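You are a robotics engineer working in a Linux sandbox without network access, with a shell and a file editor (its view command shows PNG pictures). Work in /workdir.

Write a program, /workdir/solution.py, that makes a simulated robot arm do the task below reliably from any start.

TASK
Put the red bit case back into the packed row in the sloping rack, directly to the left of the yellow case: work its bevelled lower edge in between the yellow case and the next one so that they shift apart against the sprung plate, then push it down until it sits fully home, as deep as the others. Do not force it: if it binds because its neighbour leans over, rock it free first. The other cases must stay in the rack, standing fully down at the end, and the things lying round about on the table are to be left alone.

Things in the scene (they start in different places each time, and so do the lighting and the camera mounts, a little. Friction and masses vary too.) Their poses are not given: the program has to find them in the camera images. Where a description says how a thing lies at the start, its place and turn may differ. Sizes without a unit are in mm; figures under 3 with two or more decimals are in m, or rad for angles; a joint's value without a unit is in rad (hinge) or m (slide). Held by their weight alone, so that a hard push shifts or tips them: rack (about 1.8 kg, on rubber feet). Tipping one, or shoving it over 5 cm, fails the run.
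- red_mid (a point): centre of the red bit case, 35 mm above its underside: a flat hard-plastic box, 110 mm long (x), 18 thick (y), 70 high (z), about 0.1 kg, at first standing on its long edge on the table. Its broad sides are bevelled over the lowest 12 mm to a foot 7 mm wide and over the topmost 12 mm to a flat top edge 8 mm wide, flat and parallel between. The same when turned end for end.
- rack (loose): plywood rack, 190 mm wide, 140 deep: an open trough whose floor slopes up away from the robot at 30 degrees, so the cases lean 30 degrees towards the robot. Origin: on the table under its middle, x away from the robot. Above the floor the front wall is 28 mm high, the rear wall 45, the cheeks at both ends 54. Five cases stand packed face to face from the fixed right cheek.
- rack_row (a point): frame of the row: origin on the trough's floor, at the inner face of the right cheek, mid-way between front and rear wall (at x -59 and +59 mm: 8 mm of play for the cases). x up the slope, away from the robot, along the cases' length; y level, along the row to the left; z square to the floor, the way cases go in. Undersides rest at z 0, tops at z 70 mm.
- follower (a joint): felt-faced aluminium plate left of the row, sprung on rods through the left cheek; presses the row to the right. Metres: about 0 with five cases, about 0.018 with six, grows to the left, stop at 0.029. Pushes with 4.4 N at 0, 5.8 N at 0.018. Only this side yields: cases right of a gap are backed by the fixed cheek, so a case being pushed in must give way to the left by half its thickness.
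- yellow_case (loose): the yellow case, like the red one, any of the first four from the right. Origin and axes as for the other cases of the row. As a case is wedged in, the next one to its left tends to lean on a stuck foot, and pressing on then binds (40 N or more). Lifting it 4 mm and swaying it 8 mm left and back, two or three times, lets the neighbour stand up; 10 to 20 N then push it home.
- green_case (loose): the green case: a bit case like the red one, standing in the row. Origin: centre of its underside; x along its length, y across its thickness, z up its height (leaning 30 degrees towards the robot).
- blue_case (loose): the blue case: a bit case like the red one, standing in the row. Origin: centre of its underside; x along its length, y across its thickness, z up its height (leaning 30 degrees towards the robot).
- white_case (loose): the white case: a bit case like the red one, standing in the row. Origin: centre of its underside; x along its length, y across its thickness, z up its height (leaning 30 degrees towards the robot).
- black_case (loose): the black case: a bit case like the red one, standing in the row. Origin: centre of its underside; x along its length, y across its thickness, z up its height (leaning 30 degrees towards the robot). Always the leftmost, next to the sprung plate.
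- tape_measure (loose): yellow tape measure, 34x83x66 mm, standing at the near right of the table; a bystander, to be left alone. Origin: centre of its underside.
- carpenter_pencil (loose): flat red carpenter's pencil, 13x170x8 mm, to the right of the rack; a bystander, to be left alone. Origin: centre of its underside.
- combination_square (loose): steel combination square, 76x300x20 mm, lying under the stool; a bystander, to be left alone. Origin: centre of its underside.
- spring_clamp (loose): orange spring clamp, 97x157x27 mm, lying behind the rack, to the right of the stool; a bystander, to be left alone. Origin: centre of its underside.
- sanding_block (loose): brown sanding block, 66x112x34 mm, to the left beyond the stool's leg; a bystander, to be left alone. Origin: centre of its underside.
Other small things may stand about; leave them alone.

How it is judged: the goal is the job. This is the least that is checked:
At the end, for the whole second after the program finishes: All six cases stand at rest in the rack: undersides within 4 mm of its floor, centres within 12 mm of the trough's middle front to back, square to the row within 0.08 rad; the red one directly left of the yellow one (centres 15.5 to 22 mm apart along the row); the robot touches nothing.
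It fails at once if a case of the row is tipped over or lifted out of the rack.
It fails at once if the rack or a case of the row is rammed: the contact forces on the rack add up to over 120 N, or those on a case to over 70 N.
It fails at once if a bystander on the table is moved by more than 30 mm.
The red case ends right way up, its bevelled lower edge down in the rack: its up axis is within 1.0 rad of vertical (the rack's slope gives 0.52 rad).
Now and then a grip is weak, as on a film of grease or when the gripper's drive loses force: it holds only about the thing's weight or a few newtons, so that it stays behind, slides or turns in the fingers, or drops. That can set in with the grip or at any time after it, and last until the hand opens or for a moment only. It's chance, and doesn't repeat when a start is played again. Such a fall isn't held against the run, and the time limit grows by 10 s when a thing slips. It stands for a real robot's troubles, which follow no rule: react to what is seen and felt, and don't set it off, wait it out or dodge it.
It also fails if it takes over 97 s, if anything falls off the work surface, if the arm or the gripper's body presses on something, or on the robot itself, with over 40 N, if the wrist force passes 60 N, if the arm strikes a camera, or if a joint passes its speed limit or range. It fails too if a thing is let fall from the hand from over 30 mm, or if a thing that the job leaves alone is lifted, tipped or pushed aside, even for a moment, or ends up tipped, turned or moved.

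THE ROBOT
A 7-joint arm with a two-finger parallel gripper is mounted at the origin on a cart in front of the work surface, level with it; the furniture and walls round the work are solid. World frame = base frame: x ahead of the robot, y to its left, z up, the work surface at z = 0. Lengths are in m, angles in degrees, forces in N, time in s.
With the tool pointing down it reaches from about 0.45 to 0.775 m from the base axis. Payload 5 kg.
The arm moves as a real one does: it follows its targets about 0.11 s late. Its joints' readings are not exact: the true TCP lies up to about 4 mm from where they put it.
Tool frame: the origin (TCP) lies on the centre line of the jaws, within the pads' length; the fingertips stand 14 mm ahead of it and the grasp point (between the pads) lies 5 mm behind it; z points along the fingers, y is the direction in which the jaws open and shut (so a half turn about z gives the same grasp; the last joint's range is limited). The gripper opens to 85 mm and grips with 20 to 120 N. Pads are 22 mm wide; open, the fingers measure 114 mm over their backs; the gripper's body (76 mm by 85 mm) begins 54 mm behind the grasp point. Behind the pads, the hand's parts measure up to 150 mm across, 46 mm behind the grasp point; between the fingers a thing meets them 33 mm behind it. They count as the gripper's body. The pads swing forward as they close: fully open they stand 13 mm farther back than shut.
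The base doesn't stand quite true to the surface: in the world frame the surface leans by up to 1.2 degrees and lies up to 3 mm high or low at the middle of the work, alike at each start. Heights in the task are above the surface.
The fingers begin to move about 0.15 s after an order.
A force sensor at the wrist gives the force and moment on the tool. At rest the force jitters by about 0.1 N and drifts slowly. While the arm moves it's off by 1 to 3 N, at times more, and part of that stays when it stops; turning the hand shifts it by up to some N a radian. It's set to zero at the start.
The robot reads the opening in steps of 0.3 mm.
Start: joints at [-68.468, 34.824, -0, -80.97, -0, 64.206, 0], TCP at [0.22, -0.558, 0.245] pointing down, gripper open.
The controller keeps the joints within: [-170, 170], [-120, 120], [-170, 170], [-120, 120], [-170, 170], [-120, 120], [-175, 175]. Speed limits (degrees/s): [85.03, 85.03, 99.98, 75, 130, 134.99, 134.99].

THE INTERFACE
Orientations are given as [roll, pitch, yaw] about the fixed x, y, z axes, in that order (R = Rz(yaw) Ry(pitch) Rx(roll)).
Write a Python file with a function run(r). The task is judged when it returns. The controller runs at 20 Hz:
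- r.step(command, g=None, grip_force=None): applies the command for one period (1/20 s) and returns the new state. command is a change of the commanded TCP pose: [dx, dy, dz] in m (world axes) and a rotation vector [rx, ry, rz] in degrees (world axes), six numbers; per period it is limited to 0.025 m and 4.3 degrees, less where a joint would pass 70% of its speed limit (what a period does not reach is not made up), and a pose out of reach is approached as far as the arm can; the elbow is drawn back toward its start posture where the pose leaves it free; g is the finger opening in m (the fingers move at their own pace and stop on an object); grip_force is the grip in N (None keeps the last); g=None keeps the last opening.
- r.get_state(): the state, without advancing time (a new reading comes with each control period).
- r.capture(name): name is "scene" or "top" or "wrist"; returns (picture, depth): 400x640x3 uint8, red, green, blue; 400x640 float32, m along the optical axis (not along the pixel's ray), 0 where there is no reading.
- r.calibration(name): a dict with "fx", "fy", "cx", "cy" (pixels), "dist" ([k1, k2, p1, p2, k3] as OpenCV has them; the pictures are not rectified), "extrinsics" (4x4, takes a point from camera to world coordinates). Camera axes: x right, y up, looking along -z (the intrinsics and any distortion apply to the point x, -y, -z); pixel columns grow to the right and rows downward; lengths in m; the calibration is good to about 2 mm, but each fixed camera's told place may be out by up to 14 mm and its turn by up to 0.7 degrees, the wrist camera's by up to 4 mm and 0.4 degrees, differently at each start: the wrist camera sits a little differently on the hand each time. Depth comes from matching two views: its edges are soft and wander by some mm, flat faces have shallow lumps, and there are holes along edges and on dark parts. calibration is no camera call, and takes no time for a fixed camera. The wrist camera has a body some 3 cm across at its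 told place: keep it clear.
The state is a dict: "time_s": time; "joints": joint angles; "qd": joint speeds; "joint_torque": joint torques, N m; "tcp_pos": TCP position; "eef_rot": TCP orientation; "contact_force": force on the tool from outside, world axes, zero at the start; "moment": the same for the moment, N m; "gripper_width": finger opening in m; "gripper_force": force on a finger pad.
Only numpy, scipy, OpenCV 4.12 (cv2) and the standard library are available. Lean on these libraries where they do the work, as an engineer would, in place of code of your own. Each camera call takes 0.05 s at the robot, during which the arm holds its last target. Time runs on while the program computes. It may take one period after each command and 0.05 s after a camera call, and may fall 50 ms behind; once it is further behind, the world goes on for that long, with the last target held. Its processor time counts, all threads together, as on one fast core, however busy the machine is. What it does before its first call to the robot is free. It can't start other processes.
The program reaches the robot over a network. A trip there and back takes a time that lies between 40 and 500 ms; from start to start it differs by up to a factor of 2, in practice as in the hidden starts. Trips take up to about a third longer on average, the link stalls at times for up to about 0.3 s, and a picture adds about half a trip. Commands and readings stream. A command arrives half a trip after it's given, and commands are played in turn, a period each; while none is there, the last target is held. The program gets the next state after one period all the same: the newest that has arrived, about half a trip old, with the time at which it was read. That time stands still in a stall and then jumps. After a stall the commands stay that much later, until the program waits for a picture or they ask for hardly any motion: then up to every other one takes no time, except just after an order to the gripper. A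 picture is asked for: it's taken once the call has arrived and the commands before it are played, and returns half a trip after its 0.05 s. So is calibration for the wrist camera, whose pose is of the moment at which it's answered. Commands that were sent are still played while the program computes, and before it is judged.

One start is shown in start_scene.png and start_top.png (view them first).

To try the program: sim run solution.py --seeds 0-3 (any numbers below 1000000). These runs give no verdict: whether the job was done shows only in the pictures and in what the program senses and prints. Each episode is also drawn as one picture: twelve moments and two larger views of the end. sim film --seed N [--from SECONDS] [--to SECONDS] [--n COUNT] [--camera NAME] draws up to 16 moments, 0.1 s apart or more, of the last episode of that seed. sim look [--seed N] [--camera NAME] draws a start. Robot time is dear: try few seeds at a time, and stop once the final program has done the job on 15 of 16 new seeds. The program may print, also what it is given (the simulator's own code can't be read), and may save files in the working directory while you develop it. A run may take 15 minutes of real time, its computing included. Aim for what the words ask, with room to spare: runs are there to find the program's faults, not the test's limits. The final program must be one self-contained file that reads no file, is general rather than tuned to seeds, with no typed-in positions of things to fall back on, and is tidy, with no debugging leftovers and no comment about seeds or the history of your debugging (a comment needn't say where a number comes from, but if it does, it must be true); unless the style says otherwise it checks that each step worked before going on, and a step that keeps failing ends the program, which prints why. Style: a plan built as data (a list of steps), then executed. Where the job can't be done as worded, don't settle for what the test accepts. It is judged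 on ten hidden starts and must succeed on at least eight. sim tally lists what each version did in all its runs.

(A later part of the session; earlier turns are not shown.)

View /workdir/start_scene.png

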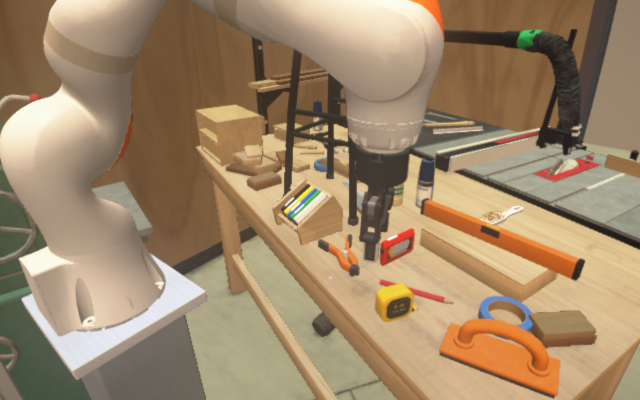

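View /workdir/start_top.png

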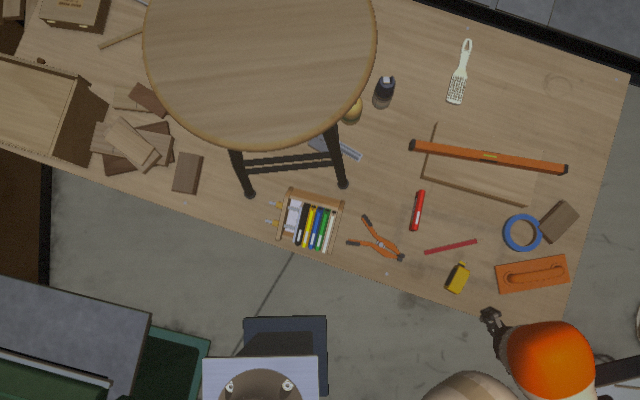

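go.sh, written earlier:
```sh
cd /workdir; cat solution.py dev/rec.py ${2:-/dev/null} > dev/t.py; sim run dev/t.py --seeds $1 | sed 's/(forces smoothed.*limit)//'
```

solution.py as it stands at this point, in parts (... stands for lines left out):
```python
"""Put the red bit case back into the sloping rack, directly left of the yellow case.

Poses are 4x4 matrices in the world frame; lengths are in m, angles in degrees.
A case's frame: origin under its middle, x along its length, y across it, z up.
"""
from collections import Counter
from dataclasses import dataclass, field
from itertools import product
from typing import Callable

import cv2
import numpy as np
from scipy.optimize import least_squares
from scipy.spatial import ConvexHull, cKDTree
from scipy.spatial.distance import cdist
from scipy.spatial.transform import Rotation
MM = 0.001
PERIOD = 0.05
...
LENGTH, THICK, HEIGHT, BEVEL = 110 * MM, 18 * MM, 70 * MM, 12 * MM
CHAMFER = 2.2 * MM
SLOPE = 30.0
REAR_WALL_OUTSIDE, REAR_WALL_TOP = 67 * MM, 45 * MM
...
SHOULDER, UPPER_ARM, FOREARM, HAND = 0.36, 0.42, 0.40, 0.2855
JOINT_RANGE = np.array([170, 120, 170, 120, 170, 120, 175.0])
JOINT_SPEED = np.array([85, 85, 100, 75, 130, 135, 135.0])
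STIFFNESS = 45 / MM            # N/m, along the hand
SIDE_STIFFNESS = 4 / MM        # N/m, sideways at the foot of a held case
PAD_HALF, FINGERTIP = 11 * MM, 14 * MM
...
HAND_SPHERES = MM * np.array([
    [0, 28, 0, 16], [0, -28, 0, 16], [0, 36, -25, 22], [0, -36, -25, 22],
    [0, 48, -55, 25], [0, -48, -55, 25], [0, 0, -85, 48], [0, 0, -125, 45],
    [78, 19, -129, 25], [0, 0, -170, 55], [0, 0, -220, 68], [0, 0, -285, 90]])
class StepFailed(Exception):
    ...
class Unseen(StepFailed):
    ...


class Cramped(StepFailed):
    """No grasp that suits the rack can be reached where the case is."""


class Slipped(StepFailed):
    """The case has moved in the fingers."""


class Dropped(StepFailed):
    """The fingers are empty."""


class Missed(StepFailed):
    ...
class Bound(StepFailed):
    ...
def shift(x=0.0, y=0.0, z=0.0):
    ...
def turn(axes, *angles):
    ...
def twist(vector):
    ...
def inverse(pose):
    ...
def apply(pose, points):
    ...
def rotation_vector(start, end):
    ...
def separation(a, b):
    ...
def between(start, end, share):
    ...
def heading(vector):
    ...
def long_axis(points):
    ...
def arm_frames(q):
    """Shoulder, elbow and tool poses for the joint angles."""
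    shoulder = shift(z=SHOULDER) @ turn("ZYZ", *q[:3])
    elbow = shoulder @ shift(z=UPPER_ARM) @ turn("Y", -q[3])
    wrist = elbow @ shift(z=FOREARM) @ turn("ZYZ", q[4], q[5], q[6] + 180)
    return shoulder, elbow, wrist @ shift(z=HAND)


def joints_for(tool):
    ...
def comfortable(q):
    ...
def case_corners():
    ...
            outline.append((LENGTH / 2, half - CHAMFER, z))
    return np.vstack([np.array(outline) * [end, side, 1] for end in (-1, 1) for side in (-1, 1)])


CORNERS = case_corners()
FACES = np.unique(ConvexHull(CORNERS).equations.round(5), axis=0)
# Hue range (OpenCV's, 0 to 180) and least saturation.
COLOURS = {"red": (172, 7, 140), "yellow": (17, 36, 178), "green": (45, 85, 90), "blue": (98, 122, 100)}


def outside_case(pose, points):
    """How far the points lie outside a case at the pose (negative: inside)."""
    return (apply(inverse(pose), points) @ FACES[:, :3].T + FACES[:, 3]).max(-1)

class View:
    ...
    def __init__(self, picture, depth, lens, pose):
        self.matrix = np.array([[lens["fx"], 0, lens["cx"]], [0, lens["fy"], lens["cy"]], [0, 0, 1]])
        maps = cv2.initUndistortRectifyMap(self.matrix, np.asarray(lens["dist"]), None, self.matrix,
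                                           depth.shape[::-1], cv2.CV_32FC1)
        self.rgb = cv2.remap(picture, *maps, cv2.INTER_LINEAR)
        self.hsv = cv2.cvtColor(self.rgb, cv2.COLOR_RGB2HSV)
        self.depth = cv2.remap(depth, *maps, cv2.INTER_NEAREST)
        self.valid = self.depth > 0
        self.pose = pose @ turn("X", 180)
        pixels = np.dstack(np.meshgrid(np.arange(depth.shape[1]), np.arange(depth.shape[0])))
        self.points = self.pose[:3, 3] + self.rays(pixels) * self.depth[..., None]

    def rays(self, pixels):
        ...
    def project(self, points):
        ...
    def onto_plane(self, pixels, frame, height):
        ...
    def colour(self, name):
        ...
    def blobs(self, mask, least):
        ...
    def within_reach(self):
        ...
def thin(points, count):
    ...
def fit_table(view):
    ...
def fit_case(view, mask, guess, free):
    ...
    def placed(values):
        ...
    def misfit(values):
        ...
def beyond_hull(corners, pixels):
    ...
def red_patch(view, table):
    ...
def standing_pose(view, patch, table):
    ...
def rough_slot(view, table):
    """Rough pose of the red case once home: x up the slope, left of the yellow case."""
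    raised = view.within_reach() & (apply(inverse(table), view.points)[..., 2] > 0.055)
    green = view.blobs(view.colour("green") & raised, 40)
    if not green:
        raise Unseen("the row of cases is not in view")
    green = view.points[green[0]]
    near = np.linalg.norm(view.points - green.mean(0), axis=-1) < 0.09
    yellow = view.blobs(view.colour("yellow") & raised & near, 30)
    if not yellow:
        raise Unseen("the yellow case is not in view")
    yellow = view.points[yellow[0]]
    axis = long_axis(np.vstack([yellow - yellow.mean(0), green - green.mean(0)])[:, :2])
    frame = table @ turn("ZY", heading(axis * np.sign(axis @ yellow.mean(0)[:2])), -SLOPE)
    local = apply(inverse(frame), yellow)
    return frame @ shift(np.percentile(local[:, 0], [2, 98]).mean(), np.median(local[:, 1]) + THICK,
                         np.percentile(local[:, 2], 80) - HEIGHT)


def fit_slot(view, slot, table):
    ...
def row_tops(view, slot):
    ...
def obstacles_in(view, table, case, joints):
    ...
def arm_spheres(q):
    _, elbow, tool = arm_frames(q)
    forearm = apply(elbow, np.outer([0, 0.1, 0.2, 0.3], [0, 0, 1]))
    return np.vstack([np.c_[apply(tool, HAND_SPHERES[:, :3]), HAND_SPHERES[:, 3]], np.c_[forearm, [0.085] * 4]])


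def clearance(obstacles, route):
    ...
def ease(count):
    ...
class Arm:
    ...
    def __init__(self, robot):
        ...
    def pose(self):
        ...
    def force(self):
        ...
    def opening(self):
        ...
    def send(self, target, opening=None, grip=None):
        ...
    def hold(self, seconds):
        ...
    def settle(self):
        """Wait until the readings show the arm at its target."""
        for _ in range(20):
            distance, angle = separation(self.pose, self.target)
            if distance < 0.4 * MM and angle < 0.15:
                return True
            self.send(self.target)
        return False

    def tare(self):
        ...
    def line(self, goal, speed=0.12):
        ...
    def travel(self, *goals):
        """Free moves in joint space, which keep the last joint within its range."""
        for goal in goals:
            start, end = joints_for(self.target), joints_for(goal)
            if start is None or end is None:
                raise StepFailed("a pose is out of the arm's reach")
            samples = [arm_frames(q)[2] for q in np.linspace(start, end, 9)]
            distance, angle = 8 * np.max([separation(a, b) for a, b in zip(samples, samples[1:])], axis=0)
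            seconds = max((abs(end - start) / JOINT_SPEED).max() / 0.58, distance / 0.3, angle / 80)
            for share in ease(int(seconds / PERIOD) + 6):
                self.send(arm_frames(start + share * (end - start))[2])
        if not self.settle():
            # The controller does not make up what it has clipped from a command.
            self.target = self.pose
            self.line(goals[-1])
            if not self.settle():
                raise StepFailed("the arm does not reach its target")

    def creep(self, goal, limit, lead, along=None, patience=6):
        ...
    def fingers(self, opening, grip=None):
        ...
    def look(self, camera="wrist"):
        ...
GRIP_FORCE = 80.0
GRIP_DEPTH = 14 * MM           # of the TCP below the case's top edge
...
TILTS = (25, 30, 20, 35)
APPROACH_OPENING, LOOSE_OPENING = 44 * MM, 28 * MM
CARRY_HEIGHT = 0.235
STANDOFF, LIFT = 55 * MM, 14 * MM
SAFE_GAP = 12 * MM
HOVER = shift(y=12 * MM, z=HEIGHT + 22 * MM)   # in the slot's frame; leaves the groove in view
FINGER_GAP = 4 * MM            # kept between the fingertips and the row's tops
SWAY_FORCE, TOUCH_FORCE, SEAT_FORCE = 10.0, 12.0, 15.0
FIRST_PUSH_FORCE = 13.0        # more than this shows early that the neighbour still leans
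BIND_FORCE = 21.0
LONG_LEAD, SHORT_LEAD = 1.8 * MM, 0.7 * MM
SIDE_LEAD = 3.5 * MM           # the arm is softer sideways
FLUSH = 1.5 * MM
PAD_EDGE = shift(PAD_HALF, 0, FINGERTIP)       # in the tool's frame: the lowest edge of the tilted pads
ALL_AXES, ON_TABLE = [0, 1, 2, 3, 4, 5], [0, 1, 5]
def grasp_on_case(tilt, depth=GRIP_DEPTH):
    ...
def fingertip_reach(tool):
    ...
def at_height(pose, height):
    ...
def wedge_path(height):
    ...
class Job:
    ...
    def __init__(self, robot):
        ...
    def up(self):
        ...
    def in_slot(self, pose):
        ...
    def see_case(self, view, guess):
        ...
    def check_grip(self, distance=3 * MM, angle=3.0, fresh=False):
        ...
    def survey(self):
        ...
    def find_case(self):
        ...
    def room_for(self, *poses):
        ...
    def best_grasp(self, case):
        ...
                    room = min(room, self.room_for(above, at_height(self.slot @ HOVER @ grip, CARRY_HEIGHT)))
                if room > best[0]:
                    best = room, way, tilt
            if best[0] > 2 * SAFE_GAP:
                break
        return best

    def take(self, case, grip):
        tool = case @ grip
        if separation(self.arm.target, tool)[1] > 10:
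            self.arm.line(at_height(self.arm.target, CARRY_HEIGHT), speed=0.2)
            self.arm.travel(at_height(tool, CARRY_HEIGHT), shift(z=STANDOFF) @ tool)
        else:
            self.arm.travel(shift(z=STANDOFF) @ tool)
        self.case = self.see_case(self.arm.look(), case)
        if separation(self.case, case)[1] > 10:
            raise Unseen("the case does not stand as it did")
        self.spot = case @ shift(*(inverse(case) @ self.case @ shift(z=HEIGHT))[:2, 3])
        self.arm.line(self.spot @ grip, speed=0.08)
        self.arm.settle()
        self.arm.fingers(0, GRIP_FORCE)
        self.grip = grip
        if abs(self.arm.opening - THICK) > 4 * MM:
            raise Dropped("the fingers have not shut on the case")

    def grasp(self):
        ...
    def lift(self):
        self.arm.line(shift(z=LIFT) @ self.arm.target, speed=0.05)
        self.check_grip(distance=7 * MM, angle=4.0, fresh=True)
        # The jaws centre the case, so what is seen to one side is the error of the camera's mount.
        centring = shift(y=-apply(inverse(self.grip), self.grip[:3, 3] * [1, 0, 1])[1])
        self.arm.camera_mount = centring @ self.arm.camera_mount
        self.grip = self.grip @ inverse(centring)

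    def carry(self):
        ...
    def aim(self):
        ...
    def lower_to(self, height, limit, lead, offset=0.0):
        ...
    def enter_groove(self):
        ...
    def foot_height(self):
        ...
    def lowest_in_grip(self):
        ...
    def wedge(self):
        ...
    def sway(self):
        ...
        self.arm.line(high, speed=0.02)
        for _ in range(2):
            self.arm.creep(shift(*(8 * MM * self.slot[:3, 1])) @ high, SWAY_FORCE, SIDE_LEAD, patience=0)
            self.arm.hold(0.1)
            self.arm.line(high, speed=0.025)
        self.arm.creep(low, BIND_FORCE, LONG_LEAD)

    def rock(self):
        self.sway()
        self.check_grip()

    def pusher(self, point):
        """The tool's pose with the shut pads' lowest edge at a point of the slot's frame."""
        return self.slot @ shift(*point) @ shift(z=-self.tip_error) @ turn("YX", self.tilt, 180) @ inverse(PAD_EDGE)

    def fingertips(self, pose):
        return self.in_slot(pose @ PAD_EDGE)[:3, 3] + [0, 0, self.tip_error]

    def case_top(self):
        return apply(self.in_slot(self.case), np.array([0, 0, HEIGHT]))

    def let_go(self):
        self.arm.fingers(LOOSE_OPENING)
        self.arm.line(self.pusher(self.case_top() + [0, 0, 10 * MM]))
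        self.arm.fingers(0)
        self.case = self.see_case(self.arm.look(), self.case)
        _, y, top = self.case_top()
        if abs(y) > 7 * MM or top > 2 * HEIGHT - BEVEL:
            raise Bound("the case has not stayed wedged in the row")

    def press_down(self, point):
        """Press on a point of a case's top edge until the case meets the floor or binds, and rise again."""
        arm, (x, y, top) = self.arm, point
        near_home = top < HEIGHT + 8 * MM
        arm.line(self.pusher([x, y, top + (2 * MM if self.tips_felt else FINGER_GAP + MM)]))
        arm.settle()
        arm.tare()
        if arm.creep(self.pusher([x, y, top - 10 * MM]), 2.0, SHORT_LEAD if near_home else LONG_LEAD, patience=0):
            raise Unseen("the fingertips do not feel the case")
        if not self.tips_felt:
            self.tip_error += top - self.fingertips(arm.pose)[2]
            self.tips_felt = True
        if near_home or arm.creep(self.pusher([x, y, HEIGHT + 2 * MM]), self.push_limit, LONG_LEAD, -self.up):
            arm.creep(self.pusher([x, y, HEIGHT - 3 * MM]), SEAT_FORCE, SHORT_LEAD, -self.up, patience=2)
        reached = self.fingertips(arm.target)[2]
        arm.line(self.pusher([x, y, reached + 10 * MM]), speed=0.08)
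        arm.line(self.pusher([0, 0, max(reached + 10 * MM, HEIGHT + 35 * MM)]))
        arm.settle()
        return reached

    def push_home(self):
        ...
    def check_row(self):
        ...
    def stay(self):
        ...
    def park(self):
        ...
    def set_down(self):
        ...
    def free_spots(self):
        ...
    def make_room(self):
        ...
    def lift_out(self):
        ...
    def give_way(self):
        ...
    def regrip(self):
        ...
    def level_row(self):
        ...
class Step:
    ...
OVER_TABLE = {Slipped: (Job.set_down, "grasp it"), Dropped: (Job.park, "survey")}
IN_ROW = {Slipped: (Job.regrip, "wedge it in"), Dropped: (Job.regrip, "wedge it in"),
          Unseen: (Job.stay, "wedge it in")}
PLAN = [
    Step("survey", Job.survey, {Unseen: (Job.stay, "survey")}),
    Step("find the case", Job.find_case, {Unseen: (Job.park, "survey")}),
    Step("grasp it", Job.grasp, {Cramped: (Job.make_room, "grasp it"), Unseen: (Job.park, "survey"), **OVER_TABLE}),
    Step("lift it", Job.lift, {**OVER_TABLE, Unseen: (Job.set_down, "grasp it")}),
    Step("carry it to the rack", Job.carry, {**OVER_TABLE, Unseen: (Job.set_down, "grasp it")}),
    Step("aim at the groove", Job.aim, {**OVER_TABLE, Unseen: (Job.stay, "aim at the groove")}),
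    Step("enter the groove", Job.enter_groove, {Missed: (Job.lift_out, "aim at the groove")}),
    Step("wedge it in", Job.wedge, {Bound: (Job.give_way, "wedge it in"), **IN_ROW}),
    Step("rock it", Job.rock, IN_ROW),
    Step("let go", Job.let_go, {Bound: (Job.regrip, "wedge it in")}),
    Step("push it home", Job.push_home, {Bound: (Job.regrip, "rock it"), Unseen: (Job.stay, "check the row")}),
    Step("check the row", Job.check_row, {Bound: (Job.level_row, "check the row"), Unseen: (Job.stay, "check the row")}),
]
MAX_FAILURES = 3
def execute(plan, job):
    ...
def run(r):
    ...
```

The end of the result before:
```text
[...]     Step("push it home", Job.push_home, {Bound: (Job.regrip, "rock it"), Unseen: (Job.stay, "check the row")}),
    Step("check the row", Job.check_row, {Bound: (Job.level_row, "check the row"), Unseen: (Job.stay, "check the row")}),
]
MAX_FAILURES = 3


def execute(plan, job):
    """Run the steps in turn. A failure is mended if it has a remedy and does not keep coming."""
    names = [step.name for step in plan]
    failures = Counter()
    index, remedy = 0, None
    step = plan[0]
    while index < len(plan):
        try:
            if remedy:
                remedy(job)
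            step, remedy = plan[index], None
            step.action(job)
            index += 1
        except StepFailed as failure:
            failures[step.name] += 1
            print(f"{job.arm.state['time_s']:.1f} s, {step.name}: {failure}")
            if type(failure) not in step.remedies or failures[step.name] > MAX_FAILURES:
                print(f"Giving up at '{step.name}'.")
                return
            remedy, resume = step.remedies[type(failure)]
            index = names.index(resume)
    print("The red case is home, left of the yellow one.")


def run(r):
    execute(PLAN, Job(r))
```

```bash
cd /workdir; python3 - <<'E'
s=open('solution.py').read()
def rep(a,b,n=1):
    global s
    assert s.count(a)==n,(a,s.count(a)); s=s.replace(a,b)
rep(', "blue": (98, 122, 100)','')
rep('"""Shoulder, elbow and tool poses','"""Elbow and tool poses')
rep("return shoulder, elbow, wrist","return elbow, wrist")
rep("_, elbow, tool = arm_frames","elbow, tool = arm_frames")
rep("arm_frames(q)[2]","arm_frames(q)[1]"); rep("(end - start))[2])","(end - start))[1])")
rep('''at its target."""
        for _ in range(20):''','''at its target."""
        for _ in range(40):''')
rep('''        if near_home or arm.creep(self.pusher([x, y, HEIGHT + 2 * MM]), self.push_limit, LONG_LEAD, -self.up):
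            arm.creep(self.pusher([x, y, HEIGHT - 3 * MM]), SEAT_FORCE, SHORT_LEAD, -self.up, patience=2)
''','''        # Over the last stretch too little of the case stands out to rock it by.
        stages = [] if near_home else [(HEIGHT + BEVEL, self.push_limit), (HEIGHT + 2 * MM, BIND_FORCE)]
        if all(arm.creep(self.pusher([x, y, z]), limit, LONG_LEAD, -self.up) for z, limit in stages if z < top):
            limit = max(SEAT_FORCE, arm.force @ self.up + 4)
            arm.creep(self.pusher([x, y, HEIGHT - 3 * MM]), limit, SHORT_LEAD, -self.up, patience=2)
''')
rep('''        self.check_grip(distance=7 * MM, angle=4.0, fresh=True)
''','''        self.check_grip(distance=7 * MM, angle=4.0, fresh=True)
        if self.arm.state["gripper_force"] < GRIP_FORCE / 4:
            raise Slipped("the grip has lost its force")
''')
rep('''        self.rgb = cv2.remap(picture, *maps, cv2.INTER_LINEAR)
        self.hsv = cv2.cvtColor(self.rgb, cv2.COLOR_RGB2HSV)''','''        self.hsv = cv2.cvtColor(cv2.remap(picture, *maps, cv2.INTER_LINEAR), cv2.COLOR_RGB2HSV)''')
rep('''A case's frame: origin under its middle, x along its length, y across it, z up.
''','''A case's frame: origin under its middle, x along its length, y across it, z up.
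The slot is the red case's frame once it is home: x up the slope, y along the row to the left.
The steps and their remedies are listed in PLAN, at the end.
''')
rep('''"""Rough pose of the red case once home: x up the slope, left of the yellow case."""''','''"""Rough pose of the slot, from the top camera."""''')
rep('''    """The case has moved in the fingers."""''','''    """The case has moved in the fingers, or they hardly hold it."""''')
rep('''    def take(self, case, grip):
''','''    def take(self, case, grip):
        """Come down over the standing case, correct by a close look, and shut the fingers on it."""
''')
rep('''    def rock(self):
''','''    def rock(self):
        """Wedging nearly always leaves the neighbour leaning, so free it before pushing on."""
''')
rep('''    def let_go(self):
''','''    def let_go(self):
        """The fingers cannot follow the case into the row: shut them above it, to push with their tips."""
''')
open('solution.py','w').write(s)
E
sed -n '/^def row_tops/,/def room_for/p' solution.py; awk 'length>120' solution.py; bash dev/go.sh 22
```

```text
def row_tops(view, slot):
    """For each case from right to left, a point in the slot's frame on the higher half of its top edge."""
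    local = apply(inverse(slot), view.points[view.valid])
    local = local[(abs(local - [0, 0, HEIGHT + 4 * MM]) < [42 * MM, 5 * THICK, 10 * MM]).all(1)]
    tops = []
    for y in THICK * np.arange(-4, 5):
        ridge = local[abs(local[:, 1] - y) < THICK / 2]
        halves = [ridge[ridge[:, 0] < -15 * MM], ridge[ridge[:, 0] > 15 * MM]]
        if min(map(len, halves)) > 40:
            heights = [np.percentile(half[:, 2], 70) for half in halves]
            middle = np.median(ridge[ridge[:, 2] > min(heights) - 2 * MM, 1])
            tops.append((np.sign(heights[1] - heights[0]) * 25 * MM, middle, max(heights)))
    return np.array(tops)


def obstacles_in(view, table, case, joints):
    """Points of everything that stands up from the table, bar the red case and the arm."""
    points, valid = view.points[::2, ::2], view.valid[::2, ::2]
    distance = np.hypot(points[..., 0], points[..., 1])
    raised = valid & (apply(inverse(table), points)[..., 2] > 20 * MM) & (distance > 0.3) & (distance < 1.0)
    spheres = arm_spheres(joints)
    known = np.zeros(raised.shape, np.uint8)
    known[raised] = (((cdist(points[raised], spheres[:, :3]) - spheres[:, 3]).min(1) < 40 * MM)
                     | (outside_case(case, points[raised]) < 10 * MM))
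    # Depth is smeared for some pixels round every outline.
    return points[raised & (cv2.dilate(known, np.ones((7, 7), np.uint8)) == 0)]


# ---------------------------------------------------------------- motion

def arm_spheres(q):
    elbow, tool = arm_frames(q)
    forearm = apply(elbow, np.outer([0, 0.1, 0.2, 0.3], [0, 0, 1]))
    return np.vstack([np.c_[apply(tool, HAND_SPHERES[:, :3]), HAND_SPHERES[:, 3]], np.c_[forearm, [0.085] * 4]])


def clearance(obstacles, route):
    """The arm's least distance from the obstacles along a route of joint angles."""
    samples = [route[0]] + [q for a, b in zip(route, route[1:]) for q in np.linspace(a, b, 7)[1:]]
    spheres = np.vstack([arm_spheres(q) for q in samples])
    return (obstacles.query(spheres[:, :3], distance_upper_bound=0.15)[0] - spheres[:, 3]).min()


def ease(count):
    """Shares of a move, period by period, with a gentle start and stop."""
    ramp = np.minimum(np.arange(1, count + 1), np.arange(count, 0, -1)).clip(max=6)
    return np.cumsum(ramp) / ramp.sum()


class Arm:
    """The robot, driven by absolute tool poses."""

    def __init__(self, robot):
        self.robot = robot
        self.lenses = {name: robot.calibration(name) for name in ("top", "wrist")}
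        self.state = robot.get_state()
        self.target = self.pose
        self.camera_mount = inverse(self.pose) @ self.lenses["wrist"]["extrinsics"]
        self.force_zero = np.zeros(3)

    @property
    def pose(self):
        return shift(*self.state["tcp_pos"]) @ turn("ZYX", *self.state["eef_rot"][::-1])

    @property
    def force(self):
        return self.state["contact_force"] - self.force_zero

    @property
    def opening(self):
        return self.state["gripper_width"]

    def send(self, target, opening=None, grip=None):
        change = np.r_[target[:3, 3] - self.target[:3, 3], rotation_vector(self.target, target)]
        self.state = self.robot.step(change, opening, grip)
        self.target = target

    def hold(self, seconds):
        for _ in range(round(seconds / PERIOD)):
            self.send(self.target)

    def settle(self):
        """Wait until the readings show the arm at its target."""
        for _ in range(40):
            distance, angle = separation(self.pose, self.target)
            if distance < 0.4 * MM and angle < 0.15:
                return True
            self.send(self.target)
        return False

    def tare(self):
        readings = []
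        for _ in range(4):
            self.send(self.target)
            readings.append(self.state["contact_force"])
        self.force_zero = np.mean(readings, axis=0)

    def line(self, goal, speed=0.12):
        start = self.target
        distance, angle = separation(start, goal)
        if distance < 0.05 * MM and angle < 0.02:
            return
        for share in ease(int(max(distance / speed, angle / 30) / PERIOD) + 6):
            self.send(between(start, goal, share))

    def travel(self, *goals):
        """Free moves in joint space, which keep the last joint within its range."""
        for goal in goals:
            start, end = joints_for(self.target), joints_for(goal)
            if start is None or end is None:
                raise StepFailed("a pose is out of the arm's reach")
            samples = [arm_frames(q)[1] for q in np.linspace(start, end, 9)]
            distance, angle = 8 * np.max([separation(a, b) for a, b in zip(samples, samples[1:])], axis=0)
            seconds = max((abs(end - start) / JOINT_SPEED).max() / 0.58, distance / 0.3, angle / 80)
            for share in ease(int(seconds / PERIOD) + 6):
                self.send(arm_frames(start + share * (end - start))[1])
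        if not self.settle():
            # The controller does not make up what it has clipped from a command.
            self.target = self.pose
            self.line(goals[-1])
            if not self.settle():
                raise StepFailed("the arm does not reach its target")

    def creep(self, goal, limit, lead, along=None, patience=6):
        """Move straight until the force against the move (or against `along`) passes the limit
        for more than `patience` periods. Returns whether the goal was reached.

        The arm is stiff and its readings arrive late, so the target is never sent more than
        `lead` beyond the last reading, and less as the force rises."""
        start = self.target
        distance, angle = separation(start, goal)
        way = (goal[:3, 3] - start[:3, 3]) / max(distance, 1e-9) if along is None else along
        count = int(max(distance / (lead / 4), angle / 0.2)) + 1
        for share in np.linspace(0, 1, count + 1)[1:]:
            loaded = 0
            for _ in range(20):
                load = max(0.0, -self.force @ way)
                ahead = (self.target[:3, 3] - self.state["tcp_pos"]) @ way - load / STIFFNESS
                if load <= limit and ahead < lead * (1 - 0.6 * load / limit):
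                    break
                loaded += load > limit
                if loaded > patience:
                    return False
                self.send(self.target)
            self.send(between(start, goal, share))
        return True

    def fingers(self, opening, grip=None):
        """Open or shut the fingers and wait until they stand still."""
        before, widths = self.opening, []
        for count in range(50):
            self.send(self.target, opening, grip)
            widths.append((self.state["time_s"], self.opening))
            earlier = [width for time, width in widths if time < widths[-1][0] - 0.14]
            started = abs(self.opening - before) > MM or count > 22
            if abs(self.opening - opening) < MM or started and earlier and abs(self.opening - earlier[-1]) < 0.4 * MM:
                return

    def look(self, camera="wrist"):
        picture, depth = self.robot.capture(camera)
        self.state = self.robot.get_state()
        lens = self.lenses[camera]
        return View(picture, depth, lens, self.pose @ self.camera_mount if camera == "wrist" else lens["extrinsics"])


# ---------------------------------------------------------------- the job

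GRIP_FORCE = 80.0
GRIP_DEPTH = 14 * MM           # of the TCP below the case's top edge
# The arm cannot lean its hand towards itself as far as the rack does, so the hand
# holds the case at one of these tilts about the jaws' axis.
TILTS = (25, 30, 20, 35)
APPROACH_OPENING, LOOSE_OPENING = 44 * MM, 28 * MM
CARRY_HEIGHT = 0.235
STANDOFF, LIFT = 55 * MM, 14 * MM
SAFE_GAP = 12 * MM
HOVER = shift(y=12 * MM, z=HEIGHT + 22 * MM)   # in the slot's frame; leaves the groove in view
FINGER_GAP = 4 * MM            # kept between the fingertips and the row's tops
SWAY_FORCE, TOUCH_FORCE, SEAT_FORCE = 10.0, 12.0, 15.0
FIRST_PUSH_FORCE = 13.0        # more than this shows early that the neighbour still leans
BIND_FORCE = 21.0
LONG_LEAD, SHORT_LEAD = 1.8 * MM, 0.7 * MM
SIDE_LEAD = 3.5 * MM           # the arm is softer sideways
FLUSH = 1.5 * MM
PAD_EDGE = shift(PAD_HALF, 0, FINGERTIP)       # in the tool's frame: the lowest edge of the tilted pads
ALL_AXES, ON_TABLE = [0, 1, 2, 3, 4, 5], [0, 1, 5]


def grasp_on_case(tilt, depth=GRIP_DEPTH):
    """The tool's pose in the case's frame."""
    return shift(z=HEIGHT - depth) @ turn("YX", tilt, 180)


def fingertip_reach(tool):
    """How far the pads' lowest corner lies below the TCP, along z of the frame the tool is given in."""
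    return FINGERTIP * abs(tool[2, 2]) + PAD_HALF * abs(tool[2, 0])


def at_height(pose, height):
    return shift(z=height - pose[2, 3]) @ pose


def wedge_path(height):
    """The case's pose in the slot's frame: from the groove, to the left as the bevels demand."""
    return shift(y=np.interp(height, [46 * MM, 66.5 * MM, 69 * MM], [1.8 * MM, -7.7 * MM, -8.7 * MM]), z=height)


class Job:
    """What is known of the scene, and the actions that the plan is made of."""

    def __init__(self, robot):
        self.arm = Arm(robot)
        self.parked = self.arm.pose
        self.table = self.slot = self.case = self.spot = None
        self.overview = self.far_obstacles = self.obstacles = None
        self.grip = None                    # the tool's pose in the case's frame
        self.tilt = TILTS[0]
        self.aim_offsets = [0, 1.5 * MM, -1.5 * MM]
        self.tip_error = 2 * MM             # how much shorter the fingers are than the wrist camera makes them
        self.tips_felt = False              # whether a touch has measured that
        self.push_limit = FIRST_PUSH_FORCE
        self.tops = None

    # -- sensing

    @property
    def up(self):
        return self.slot[:3, 2]

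    def in_slot(self, pose):
        return inverse(self.slot) @ pose

    def see_case(self, view, guess):
        """The red case's pose, near the guess."""
        red = view.colour("red")
        close = np.zeros(red.shape, np.uint8)
        close[red & view.valid] = outside_case(guess, view.points[red & view.valid]) < 30 * MM
        patches = view.blobs(red & (cv2.dilate(close, np.ones((9, 9), np.uint8)) > 0), 200)
        if patches:
            pivot = shift(z=HEIGHT - GRIP_DEPTH)
            for pitch in (0, 20, -20):
                start = guess @ pivot @ turn("Y", pitch) @ inverse(pivot)
                pose, explained = fit_case(view, patches[0], start, ALL_AXES)
                if explained > 0.8:
                    return pose
        raise Unseen("the red case is not where it should be")

    def check_grip(self, distance=3 * MM, angle=3.0, fresh=False):
        """Measure how the case sits in the fingers, and make sure that this has not changed.

        A case slips only in the plane of the pads, so the rest is taken over only if `fresh`."""
        self.arm.hold(0.2)
        view = self.arm.look()
        if self.arm.opening < 5 * MM:
            raise Dropped("the case has left the fingers")
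        expected = self.arm.pose @ inverse(self.grip)
        self.case = self.see_case(view, expected)
        pivot = shift(*self.grip[:3, 3])
        change = inverse(expected @ pivot) @ self.case @ pivot
        slid, turned = change[[0, 2], 3], np.degrees(np.arctan2(change[0, 2], change[2, 2]))
        slipped = expected @ pivot @ shift(slid[0], 0, slid[1]) @ turn("Y", turned) @ inverse(pivot)
        self.grip = inverse(self.case if fresh else slipped) @ self.arm.pose
        if np.hypot(*slid) > distance or abs(turned) > angle:
            raise Slipped(f"the case has slid {np.hypot(*slid) / MM:.0f} mm and turned {turned:.0f} degrees")
        return view

    # -- finding and picking

    def survey(self):
        view = self.arm.look("top")
        table = fit_table(view)
        self.case = standing_pose(view, red_patch(view, table), table)
        self.slot = rough_slot(view, table)
        self.far_obstacles = obstacles_in(view, table, self.case, self.arm.state["joints"])
        self.obstacles = None

    def find_case(self):
        radius = np.clip(np.hypot(*self.case[:2, 3]) - 0.05, 0.48, 0.6)
        self.arm.send(self.arm.target, APPROACH_OPENING)
        self.arm.travel(turn("Z", heading(self.case[:3, 3])) @ shift(radius, 0, CARRY_HEIGHT) @ turn("X", 180))
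        view = self.overview = self.arm.look()
        self.table = fit_table(view)
        patch = red_patch(view, self.table)
        heights = apply(inverse(self.table), view.points[patch & view.valid])[:, 2]
        if np.percentile(heights, 90) < HEIGHT / 2:
            raise StepFailed("the red case lies on its side, where the jaws cannot span its thickness")
        case, explained = fit_case(view, patch, standing_pose(view, patch, self.table), ON_TABLE)
        if explained < 0.75:
            raise Unseen("the red case does not stand on the table")
        if self.obstacles is None:
            # The case, seen by both cameras, shows how far the top camera's places are out.
            error = case[:3, 3] - self.case[:3, 3]
            self.slot = shift(*error) @ self.slot
            self.far_obstacles = self.far_obstacles + error
        self.case = self.spot = case
        near = obstacles_in(view, self.table, case, self.arm.state["joints"])
        self.obstacles = cKDTree(np.vstack([self.far_obstacles, near]))

    def room_for(self, *poses):
    Step("check the row", Job.check_row, {Bound: (Job.level_row, "check the row"), Unseen: (Job.stay, "check the row")}),
seed 22: stopped at 12.22 s: the force at the wrist passed 60 N (12.22 s, 0.2 s of it while the program computed)
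  peaks : {'wrist_N': 60.22, 'joint_speed': 0.5}
  printed:
      2.2 find t [ 418.63 -344.53    3.18    0.99    0.95  163.12]
      2.2 grasp  tilt 25 q [ -46.   23.    8. -101.   -4.   56.    3.]
    2.2 s, grasp it: there is no room for a tilted hand round the case
seed 22 drawn, picture: /workdir/pics/film_39_22.png
1 run
```

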